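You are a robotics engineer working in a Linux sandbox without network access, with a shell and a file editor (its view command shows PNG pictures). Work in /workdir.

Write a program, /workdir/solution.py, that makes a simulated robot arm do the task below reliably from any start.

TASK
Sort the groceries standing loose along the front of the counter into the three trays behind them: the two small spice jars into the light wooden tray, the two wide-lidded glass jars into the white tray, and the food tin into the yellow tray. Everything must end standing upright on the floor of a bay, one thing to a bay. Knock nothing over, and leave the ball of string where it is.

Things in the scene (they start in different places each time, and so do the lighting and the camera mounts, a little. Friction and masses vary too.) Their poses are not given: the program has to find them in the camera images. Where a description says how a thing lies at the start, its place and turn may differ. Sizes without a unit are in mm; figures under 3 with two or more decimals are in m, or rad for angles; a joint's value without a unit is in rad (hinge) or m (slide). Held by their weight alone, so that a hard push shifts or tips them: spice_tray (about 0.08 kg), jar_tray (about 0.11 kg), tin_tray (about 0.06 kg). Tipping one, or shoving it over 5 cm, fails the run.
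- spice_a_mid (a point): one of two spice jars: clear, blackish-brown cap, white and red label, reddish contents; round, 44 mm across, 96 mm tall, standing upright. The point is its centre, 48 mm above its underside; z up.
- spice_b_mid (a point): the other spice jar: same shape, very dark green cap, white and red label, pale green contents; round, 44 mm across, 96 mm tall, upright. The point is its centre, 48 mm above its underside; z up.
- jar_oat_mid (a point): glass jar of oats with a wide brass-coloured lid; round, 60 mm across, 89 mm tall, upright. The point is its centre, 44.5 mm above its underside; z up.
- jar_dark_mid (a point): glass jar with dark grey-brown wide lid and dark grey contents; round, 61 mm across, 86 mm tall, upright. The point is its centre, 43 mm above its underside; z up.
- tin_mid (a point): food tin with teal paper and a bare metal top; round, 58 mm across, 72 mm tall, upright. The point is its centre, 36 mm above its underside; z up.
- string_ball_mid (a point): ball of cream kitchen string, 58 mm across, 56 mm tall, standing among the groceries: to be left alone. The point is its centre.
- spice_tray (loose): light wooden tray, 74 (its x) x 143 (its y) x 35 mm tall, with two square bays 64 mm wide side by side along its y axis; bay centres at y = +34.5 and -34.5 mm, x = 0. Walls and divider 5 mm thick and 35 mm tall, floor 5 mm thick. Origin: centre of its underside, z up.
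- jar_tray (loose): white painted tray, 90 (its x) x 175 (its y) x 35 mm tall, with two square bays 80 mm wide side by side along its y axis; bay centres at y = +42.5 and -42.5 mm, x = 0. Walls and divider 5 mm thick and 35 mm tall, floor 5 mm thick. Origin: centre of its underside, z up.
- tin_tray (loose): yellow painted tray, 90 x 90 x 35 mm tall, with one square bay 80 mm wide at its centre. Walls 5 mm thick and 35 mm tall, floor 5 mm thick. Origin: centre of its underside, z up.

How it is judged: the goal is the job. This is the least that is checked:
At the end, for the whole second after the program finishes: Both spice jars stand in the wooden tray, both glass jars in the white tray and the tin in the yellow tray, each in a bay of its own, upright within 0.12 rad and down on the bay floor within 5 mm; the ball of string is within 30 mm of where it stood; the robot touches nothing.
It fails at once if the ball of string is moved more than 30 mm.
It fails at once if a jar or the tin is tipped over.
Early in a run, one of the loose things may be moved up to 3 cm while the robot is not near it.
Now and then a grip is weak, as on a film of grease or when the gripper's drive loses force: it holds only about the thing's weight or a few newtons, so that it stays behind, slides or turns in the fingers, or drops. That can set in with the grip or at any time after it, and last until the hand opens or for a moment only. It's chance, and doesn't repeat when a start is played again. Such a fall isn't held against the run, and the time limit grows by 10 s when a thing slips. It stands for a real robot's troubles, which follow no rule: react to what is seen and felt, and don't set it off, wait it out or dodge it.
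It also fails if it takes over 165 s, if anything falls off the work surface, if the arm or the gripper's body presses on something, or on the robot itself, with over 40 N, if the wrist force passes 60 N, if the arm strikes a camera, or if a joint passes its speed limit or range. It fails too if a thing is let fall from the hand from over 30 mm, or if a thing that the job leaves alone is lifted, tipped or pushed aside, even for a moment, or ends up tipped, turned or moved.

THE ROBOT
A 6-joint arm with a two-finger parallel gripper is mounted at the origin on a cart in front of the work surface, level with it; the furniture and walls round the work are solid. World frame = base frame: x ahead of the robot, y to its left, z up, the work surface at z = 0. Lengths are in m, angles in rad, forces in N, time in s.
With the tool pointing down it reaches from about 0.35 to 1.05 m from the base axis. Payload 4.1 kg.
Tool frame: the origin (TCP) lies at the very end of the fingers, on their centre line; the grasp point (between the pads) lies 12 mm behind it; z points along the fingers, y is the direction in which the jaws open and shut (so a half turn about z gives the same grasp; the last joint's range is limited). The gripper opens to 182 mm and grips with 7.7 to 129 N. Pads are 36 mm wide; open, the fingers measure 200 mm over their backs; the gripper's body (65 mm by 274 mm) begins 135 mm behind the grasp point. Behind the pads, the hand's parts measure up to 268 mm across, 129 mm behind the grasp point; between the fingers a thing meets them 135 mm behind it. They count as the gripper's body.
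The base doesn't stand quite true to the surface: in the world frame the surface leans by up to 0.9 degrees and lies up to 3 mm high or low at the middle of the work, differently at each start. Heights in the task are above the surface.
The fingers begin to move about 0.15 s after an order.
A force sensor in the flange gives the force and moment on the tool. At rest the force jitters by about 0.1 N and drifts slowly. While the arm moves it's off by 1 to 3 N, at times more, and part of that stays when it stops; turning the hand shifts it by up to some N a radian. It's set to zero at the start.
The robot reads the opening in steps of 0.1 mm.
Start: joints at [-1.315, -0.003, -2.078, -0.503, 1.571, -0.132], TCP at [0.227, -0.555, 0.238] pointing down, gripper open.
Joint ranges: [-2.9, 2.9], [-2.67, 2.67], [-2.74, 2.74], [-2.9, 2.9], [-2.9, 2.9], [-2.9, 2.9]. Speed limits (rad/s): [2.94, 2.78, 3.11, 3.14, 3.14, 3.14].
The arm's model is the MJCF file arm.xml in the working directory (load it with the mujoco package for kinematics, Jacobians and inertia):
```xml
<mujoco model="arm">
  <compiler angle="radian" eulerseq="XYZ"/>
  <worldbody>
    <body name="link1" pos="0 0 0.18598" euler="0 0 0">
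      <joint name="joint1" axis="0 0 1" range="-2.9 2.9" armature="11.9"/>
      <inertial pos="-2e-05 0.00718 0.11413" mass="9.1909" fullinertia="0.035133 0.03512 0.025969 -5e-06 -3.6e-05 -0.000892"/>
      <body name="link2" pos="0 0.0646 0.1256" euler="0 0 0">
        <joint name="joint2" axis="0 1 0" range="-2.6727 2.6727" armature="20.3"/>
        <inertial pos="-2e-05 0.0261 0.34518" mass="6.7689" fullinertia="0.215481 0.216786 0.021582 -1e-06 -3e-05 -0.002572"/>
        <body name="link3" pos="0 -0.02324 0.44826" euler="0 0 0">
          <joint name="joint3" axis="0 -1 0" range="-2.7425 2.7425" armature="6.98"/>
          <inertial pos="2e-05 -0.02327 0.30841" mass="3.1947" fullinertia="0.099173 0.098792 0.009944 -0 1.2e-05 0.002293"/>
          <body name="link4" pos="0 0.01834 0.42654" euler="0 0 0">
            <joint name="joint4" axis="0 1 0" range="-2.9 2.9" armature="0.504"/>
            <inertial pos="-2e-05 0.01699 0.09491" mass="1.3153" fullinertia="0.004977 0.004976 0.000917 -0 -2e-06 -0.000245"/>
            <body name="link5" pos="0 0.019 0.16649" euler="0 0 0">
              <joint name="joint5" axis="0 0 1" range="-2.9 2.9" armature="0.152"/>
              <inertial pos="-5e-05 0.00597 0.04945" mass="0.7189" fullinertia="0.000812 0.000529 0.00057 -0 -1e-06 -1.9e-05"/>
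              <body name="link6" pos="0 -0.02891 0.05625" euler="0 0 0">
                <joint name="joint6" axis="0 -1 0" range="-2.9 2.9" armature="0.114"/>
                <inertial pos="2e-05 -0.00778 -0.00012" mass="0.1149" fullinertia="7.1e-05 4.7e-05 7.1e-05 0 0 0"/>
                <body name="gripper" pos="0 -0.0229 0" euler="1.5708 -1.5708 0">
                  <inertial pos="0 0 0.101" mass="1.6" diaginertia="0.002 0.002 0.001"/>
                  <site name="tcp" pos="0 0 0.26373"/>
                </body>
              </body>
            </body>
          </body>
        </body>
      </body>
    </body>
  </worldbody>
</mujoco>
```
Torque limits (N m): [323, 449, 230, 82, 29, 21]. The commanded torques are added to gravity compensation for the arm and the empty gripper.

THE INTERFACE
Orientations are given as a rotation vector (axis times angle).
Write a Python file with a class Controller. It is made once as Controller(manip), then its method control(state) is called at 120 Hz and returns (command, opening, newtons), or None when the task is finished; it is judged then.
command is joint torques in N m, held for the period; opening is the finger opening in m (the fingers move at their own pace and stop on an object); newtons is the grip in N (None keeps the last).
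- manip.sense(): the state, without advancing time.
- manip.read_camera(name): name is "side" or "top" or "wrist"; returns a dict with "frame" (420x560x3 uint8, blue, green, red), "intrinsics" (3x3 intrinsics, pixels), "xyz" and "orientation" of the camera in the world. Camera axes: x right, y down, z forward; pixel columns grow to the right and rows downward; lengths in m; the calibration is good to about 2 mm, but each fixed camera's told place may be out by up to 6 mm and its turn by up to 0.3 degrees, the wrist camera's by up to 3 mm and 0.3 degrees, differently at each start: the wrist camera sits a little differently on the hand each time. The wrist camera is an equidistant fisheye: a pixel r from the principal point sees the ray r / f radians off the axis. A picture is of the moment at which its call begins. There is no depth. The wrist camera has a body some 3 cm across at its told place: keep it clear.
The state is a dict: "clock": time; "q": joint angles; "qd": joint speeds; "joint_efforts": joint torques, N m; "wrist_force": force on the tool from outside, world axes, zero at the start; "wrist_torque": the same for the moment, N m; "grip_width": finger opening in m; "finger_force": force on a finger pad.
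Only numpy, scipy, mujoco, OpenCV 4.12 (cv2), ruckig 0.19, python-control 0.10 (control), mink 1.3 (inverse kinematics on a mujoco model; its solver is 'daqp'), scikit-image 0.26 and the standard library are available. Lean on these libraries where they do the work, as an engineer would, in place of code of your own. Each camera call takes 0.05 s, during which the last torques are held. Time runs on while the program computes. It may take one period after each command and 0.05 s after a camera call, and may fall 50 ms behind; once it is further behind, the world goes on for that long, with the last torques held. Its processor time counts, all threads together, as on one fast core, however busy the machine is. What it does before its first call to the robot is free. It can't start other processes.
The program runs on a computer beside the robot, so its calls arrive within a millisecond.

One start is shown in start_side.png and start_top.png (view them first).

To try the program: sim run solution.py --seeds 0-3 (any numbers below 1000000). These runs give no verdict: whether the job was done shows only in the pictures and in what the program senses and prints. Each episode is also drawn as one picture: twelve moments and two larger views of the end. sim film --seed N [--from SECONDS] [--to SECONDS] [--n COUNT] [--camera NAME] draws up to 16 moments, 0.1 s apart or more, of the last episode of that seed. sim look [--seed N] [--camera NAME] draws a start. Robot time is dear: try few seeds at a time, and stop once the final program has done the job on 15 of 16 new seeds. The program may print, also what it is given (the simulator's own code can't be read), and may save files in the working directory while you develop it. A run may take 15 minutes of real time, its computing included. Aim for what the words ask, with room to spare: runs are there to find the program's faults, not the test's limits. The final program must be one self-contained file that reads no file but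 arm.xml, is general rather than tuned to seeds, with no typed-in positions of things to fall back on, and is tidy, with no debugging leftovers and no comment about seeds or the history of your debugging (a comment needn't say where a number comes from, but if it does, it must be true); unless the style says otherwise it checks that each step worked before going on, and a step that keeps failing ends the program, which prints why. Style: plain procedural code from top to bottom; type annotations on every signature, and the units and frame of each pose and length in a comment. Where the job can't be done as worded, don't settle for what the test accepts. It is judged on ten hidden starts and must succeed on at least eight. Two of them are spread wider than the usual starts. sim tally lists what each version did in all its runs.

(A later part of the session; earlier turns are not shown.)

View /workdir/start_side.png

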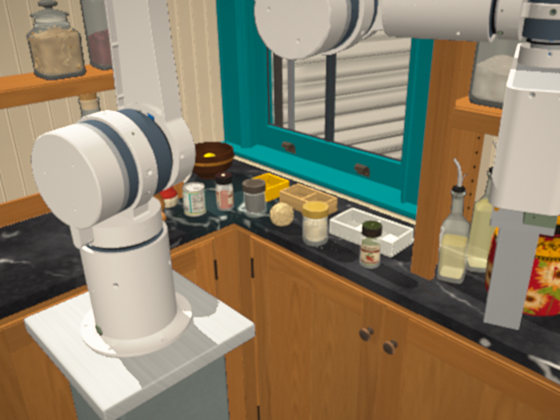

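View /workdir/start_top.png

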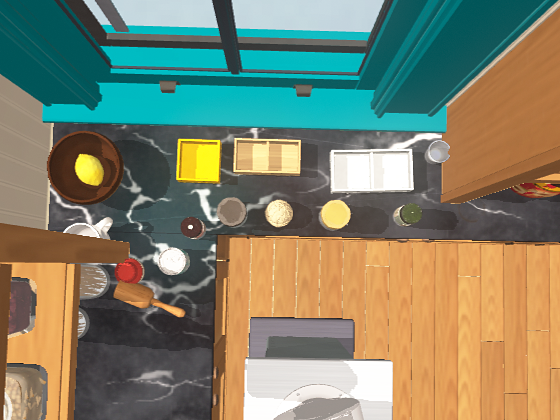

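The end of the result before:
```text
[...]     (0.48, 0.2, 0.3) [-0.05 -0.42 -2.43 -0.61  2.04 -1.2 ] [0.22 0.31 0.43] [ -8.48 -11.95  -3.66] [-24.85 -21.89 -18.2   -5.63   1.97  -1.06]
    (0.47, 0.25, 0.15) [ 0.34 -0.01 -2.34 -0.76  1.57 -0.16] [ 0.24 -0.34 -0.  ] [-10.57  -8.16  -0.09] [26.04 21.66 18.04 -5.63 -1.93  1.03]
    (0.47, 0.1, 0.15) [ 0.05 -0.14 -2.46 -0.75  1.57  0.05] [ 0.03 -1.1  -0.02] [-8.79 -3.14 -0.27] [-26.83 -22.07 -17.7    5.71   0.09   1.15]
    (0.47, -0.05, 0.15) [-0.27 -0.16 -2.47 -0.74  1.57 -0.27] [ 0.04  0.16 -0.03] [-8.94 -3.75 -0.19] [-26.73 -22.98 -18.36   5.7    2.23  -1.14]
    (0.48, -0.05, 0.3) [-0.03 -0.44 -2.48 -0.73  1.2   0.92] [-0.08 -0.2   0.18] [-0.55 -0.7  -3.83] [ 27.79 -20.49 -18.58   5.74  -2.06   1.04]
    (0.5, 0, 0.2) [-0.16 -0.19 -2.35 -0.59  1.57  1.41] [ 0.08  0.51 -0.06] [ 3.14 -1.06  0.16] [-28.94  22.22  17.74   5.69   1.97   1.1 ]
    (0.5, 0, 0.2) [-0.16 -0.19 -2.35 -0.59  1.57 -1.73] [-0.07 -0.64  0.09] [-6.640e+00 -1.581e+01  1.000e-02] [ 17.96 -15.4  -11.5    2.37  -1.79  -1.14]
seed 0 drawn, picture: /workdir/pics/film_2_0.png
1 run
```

```bash
cd /workdir; mv dev/surv_*.pkl dev/s0.pkl; python -c "
import cv2,numpy as np,pickle
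P,L=pickle.load(open('dev/s0.pkl','rb'))
for n in ('wrist','side','top'):
  ims=[p[n]['frame'] for p in P[2:]]
  cv2.imwrite(f'dev/{n}s.png',np.vstack([np.hstack(ims[3*j:3*j+3]) for j in range(4)]))
"
```

View /workdir/dev/wrists.png

View /workdir/dev/sides.png

View /workdir/dev/tops.png

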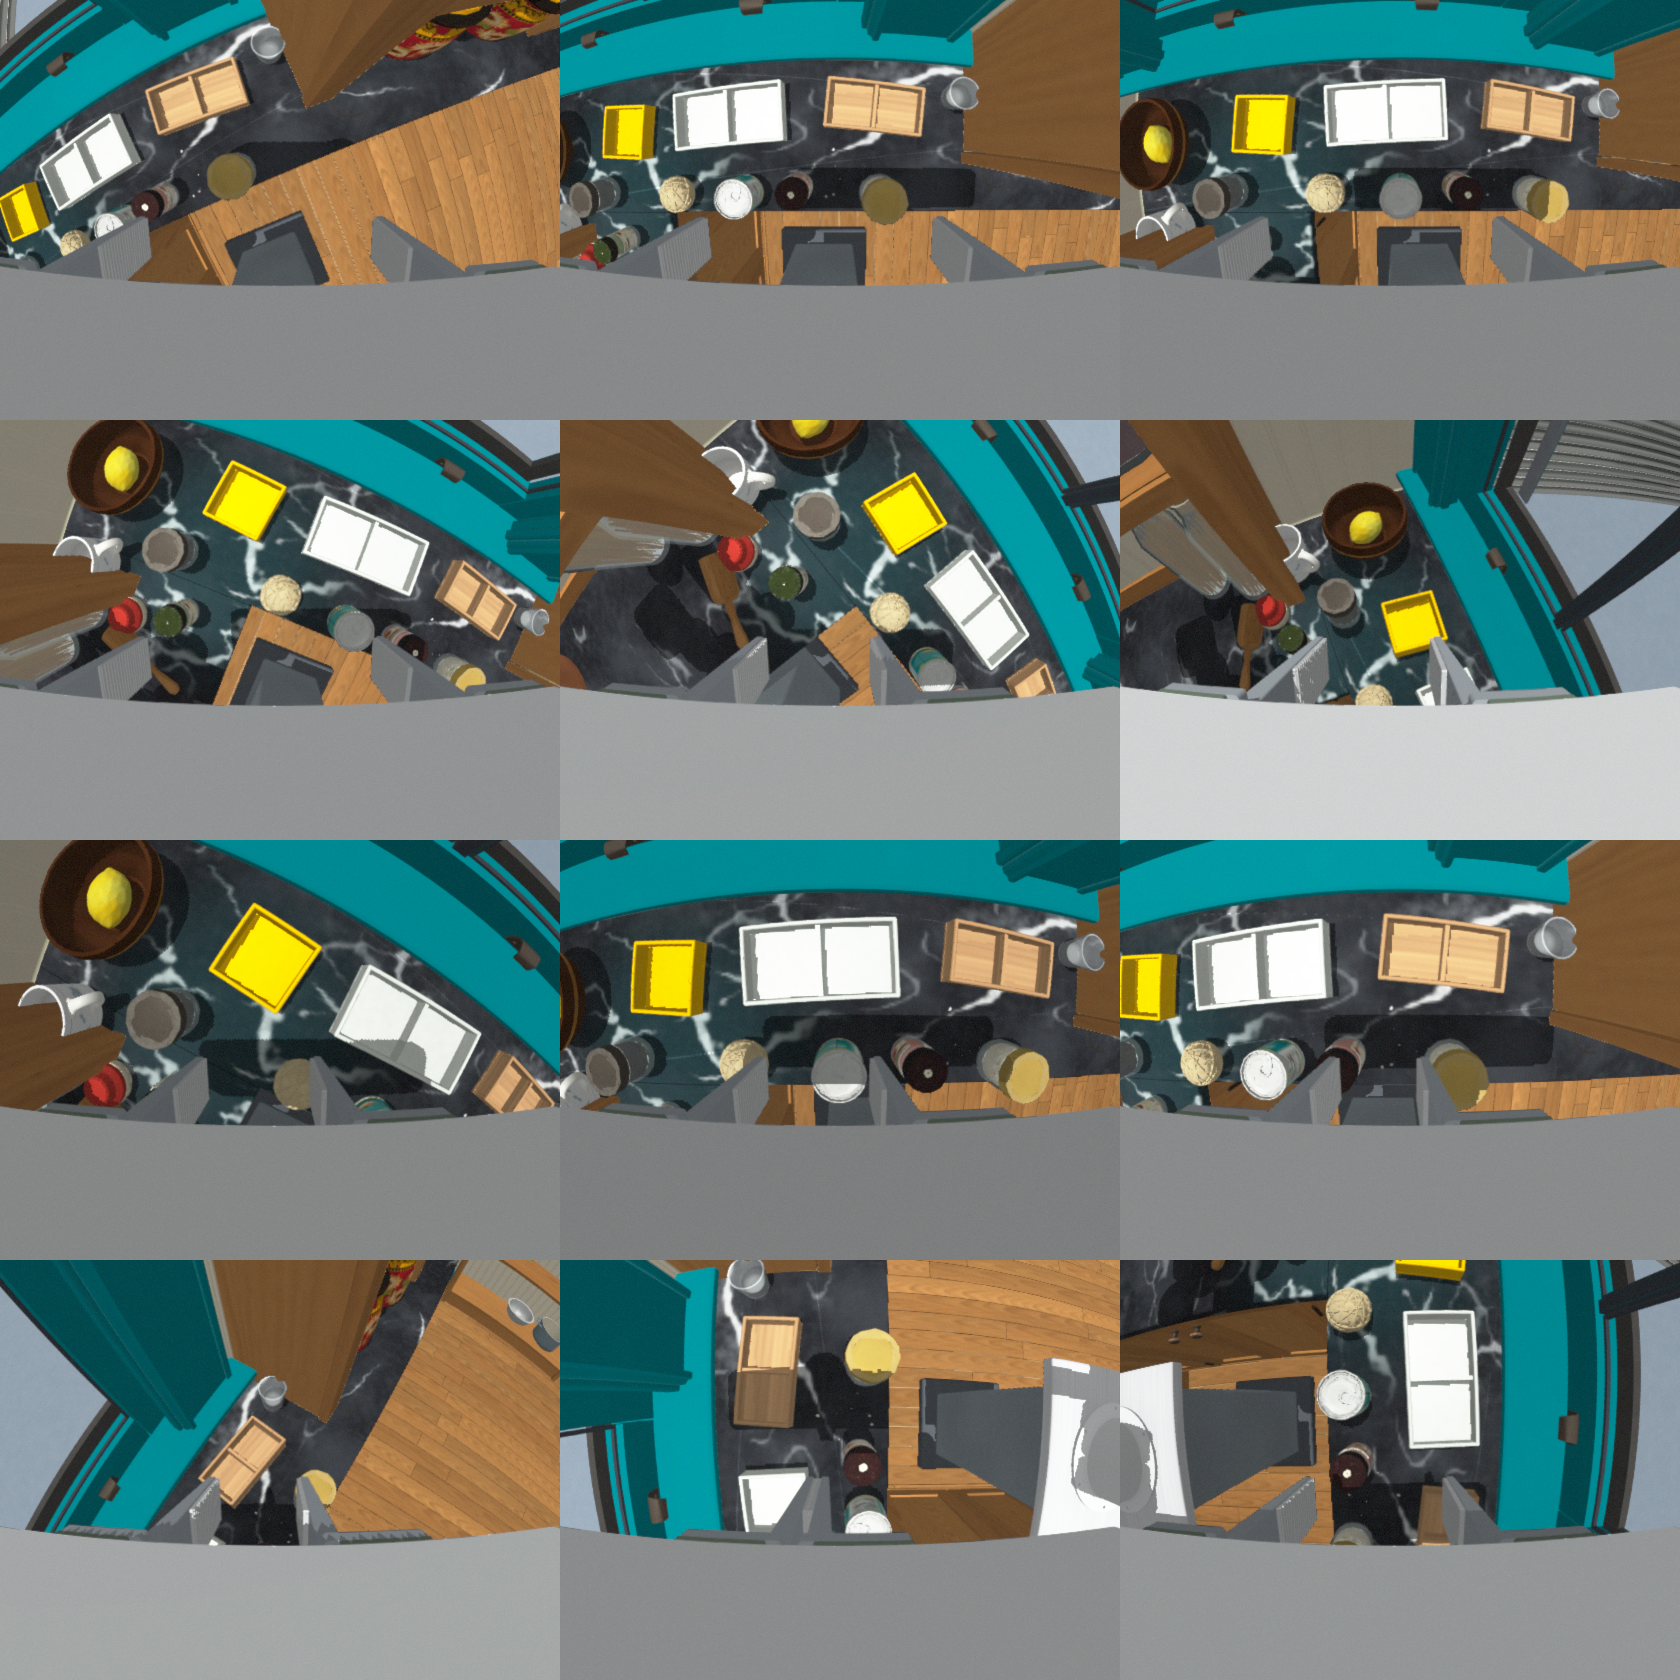

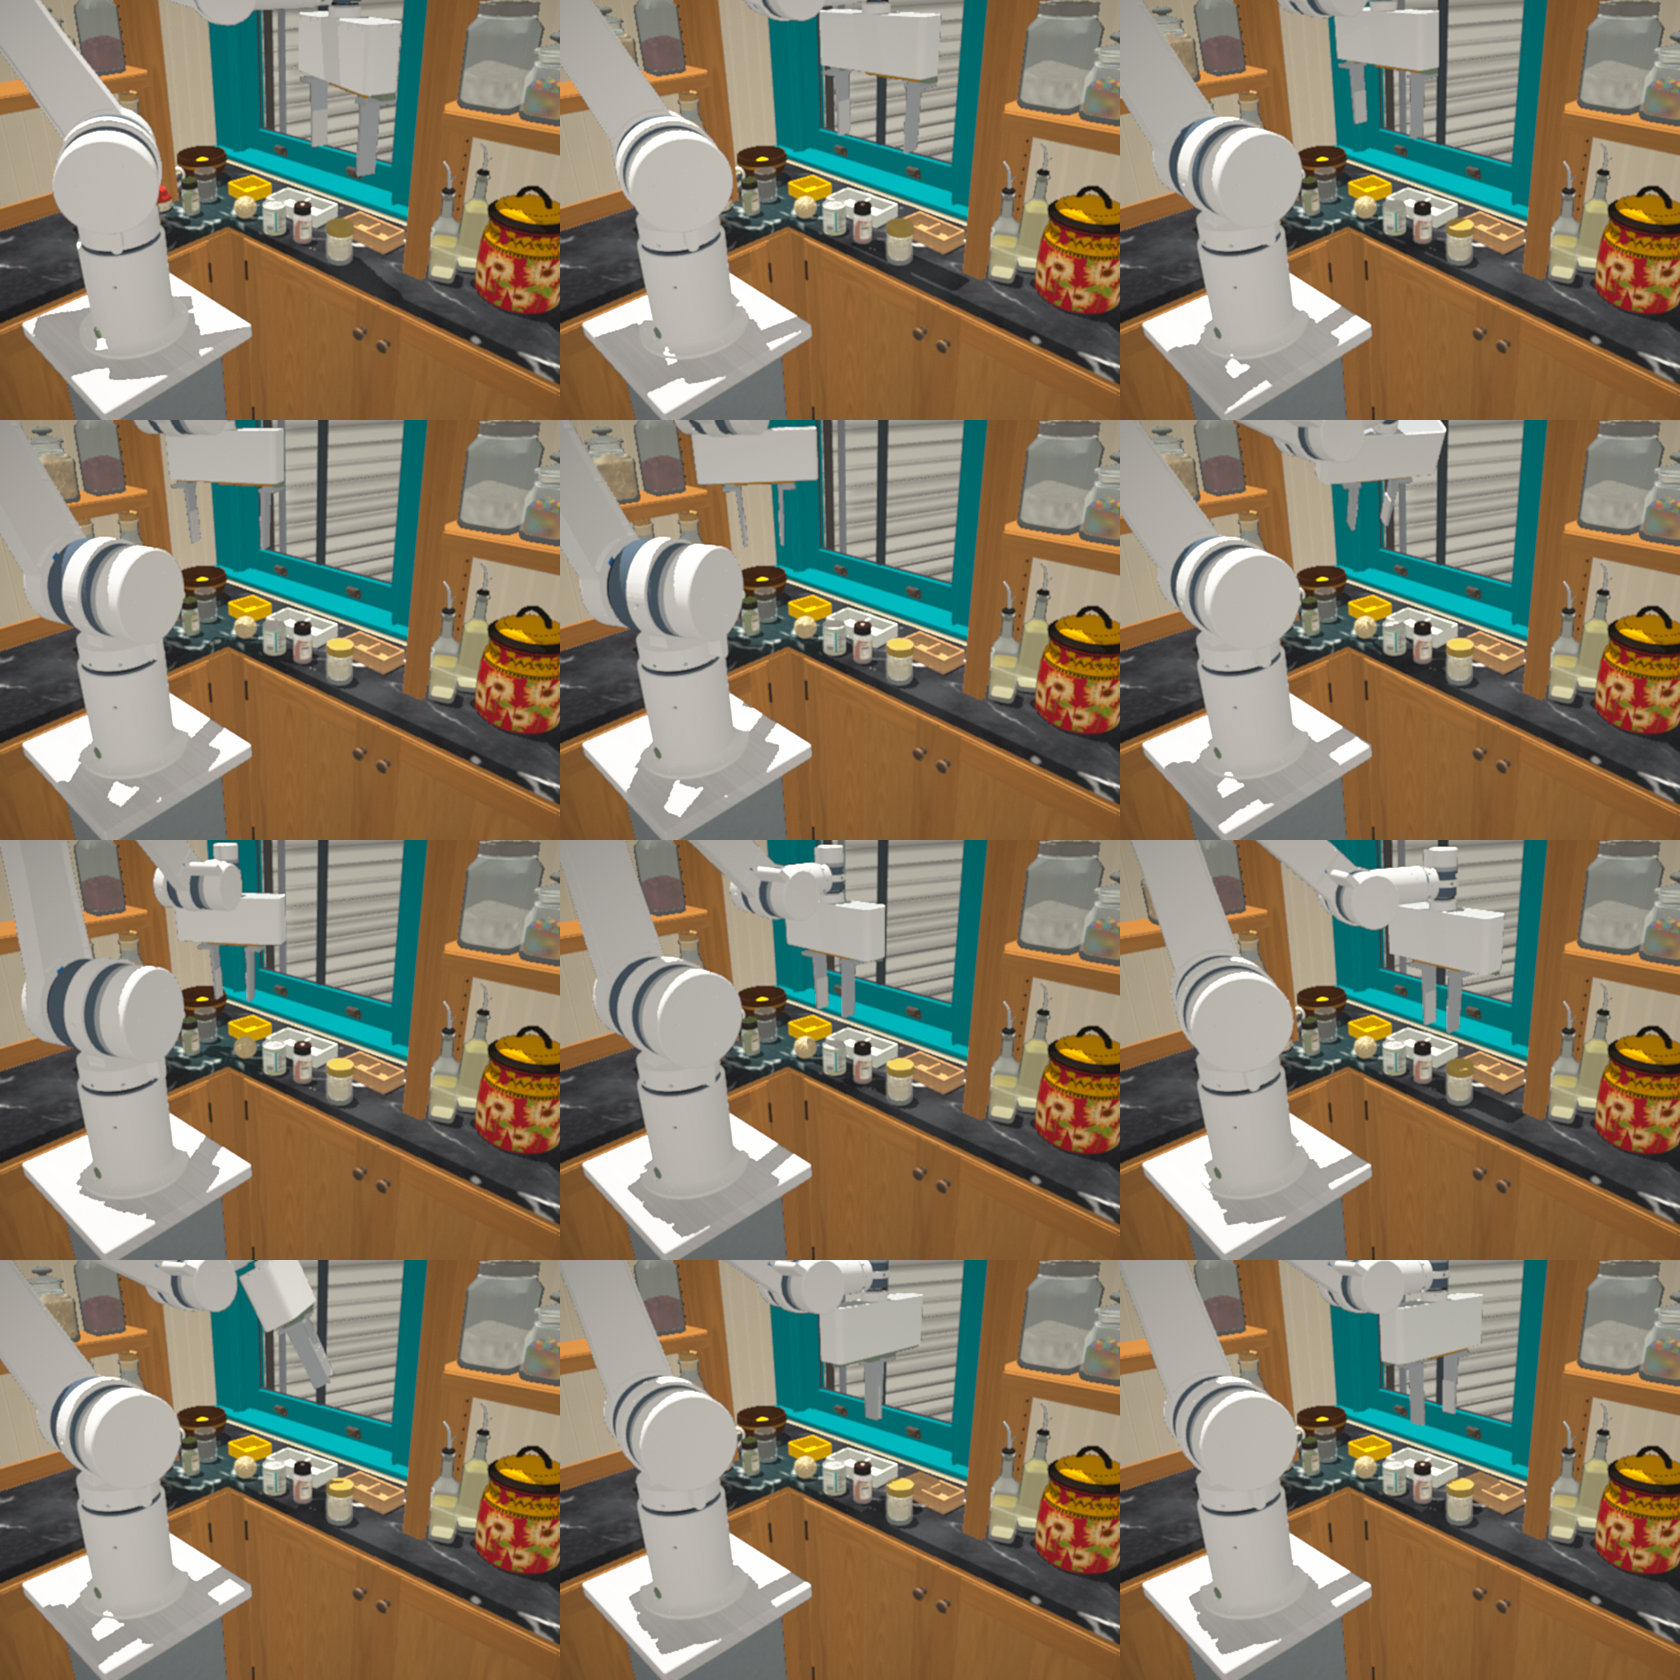

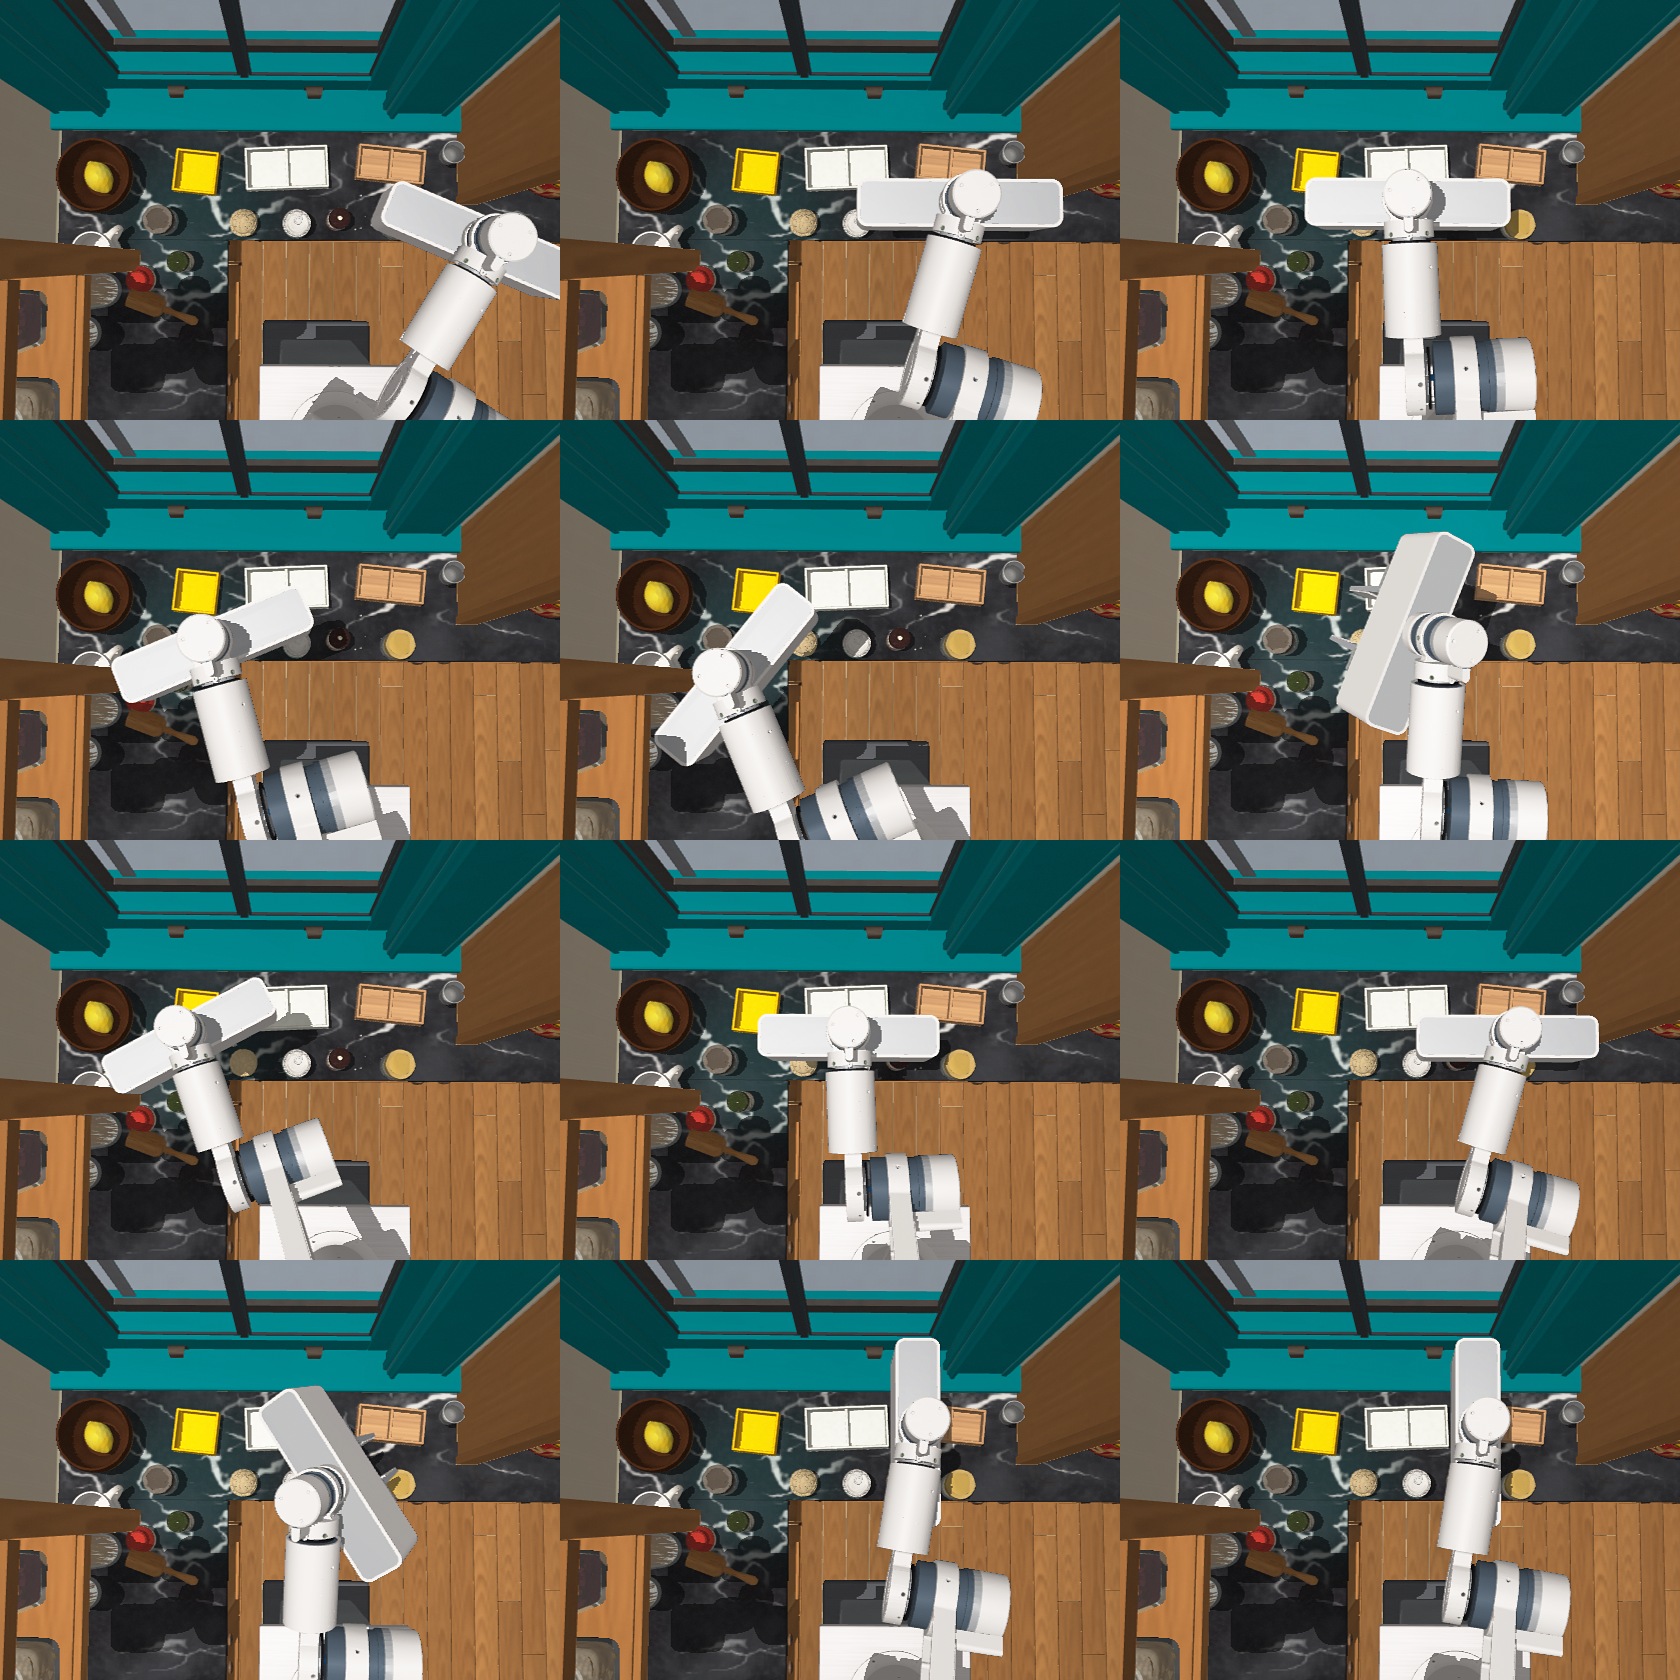

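```bash
cd /workdir; cat > dev/ov.py <<'E'
import numpy as np, pickle, cv2, mujoco, itertools
from scipy.spatial.transform import Rotation as Rot
P,L=pickle.load(open('dev/s0.pkl','rb'))
m=mujoco.MjModel.from_xml_path('arm.xml');d=mujoco.MjData(m)
def proj(c,X,fish):
    R=Rot.from_rotvec(c['orientation']).as_matrix(); p=(np.asarray(X)-c['xyz'])@R; K=c['intrinsics']
    r=np.hypot(p[...,0],p[...,1])[...,None]
    return (p[...,:2]/r*np.arctan2(r,p[...,2:]) if fish else p[...,:2]/np.maximum(p[...,2:],1e-3))*K[0,0]+K[:2,2]
def ray(c,u,v,fish):
    R=Rot.from_rotvec(c['orientation']).as_matrix();K=c['intrinsics']; a=(np.array([u,v])-K[:2,2])/K[0,0]; r=np.linalg.norm(a)
    x=np.r_[a/r*np.sin(r),np.cos(r)] if fish else np.r_[a,1]
    return R@x/np.linalg.norm(x)
def tri(obs):
    A=np.zeros((3,3));b=np.zeros(3)
    for i,n,u,v in obs:
        c=P[i][n]; r=ray(c,u,v,n=='wrist'); Q=np.eye(3)-np.outer(r,r); A+=Q;b+=Q@c['xyz']
    X=np.linalg.solve(A,b); return X.round(4),[ (proj(P[i][n],X,n=='wrist')-(u,v)).round(1) for i,n,u,v in obs]
def box(im,c,fish,lo,hi,col,R=np.eye(3),t=0,S=2):
    C=np.array(list(itertools.product(*zip(lo,hi))))
    for i in range(8):
        for k in (1,2,4):
            if not i&k:
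                X=np.linspace(C[i],C[i|k],60)@R.T+t
                cv2.polylines(im,[np.clip((proj(c,X,fish)+.5)*S-.5,-5000,5000).round().astype(np.int32)],False,col,1,cv2.LINE_AA)
B=[((.497,-.9,0),(.75,-.265,.8)),((.365,.42,0),(.398,.6,.8)),((.69,-.265,0),(.78,-.11,.8)),((.65,-.265,0),(.78,.6,.035)),((.74,-.11,0),(.78,.5,.8)),((.69,.5,0),(.78,.6,.8)),((-.1,.44,.27),(.365,.6,.30))]
def draw(i,n):
    c=P[i][n]; im=cv2.resize(c['frame'],None,fx=2,fy=2,interpolation=cv2.INTER_CUBIC); f=n=='wrist'
    for lo,hi in B: box(im,c,f,lo,hi,(255,0,255))
    d.qpos[:]=P[i]['st']['q'];mujoco.mj_kinematics(m,d);R=d.site_xmat[0].reshape(3,3);t=d.site_xpos[0];w=P[i]['st']['grip_width']/2
    box(im,c,f,(-.0325,-.137,-.235),(.0325,.137,-.147),(0,255,0),R,t)
    for s in (1,-1): box(im,c,f,(-.018,s*w,-.141),(.018,s*(w+.009),0),(0,0,255),R,t)
    return im
if __name__=='__main__':
  cv2.imwrite('dev/o1.png',np.vstack([np.hstack([draw(7,'wrist'),draw(6,'wrist')]),np.hstack([draw(12,'wrist'),draw(11,'wrist')])]))
  cv2.imwrite('dev/o2.png',np.vstack([np.hstack([draw(2,'side'),draw(10,'side')]),np.hstack([draw(7,'top'),draw(13,'wrist')])]))
E
python dev/ov.py
```

View /workdir/dev/o1.png

View /workdir/dev/o2.png

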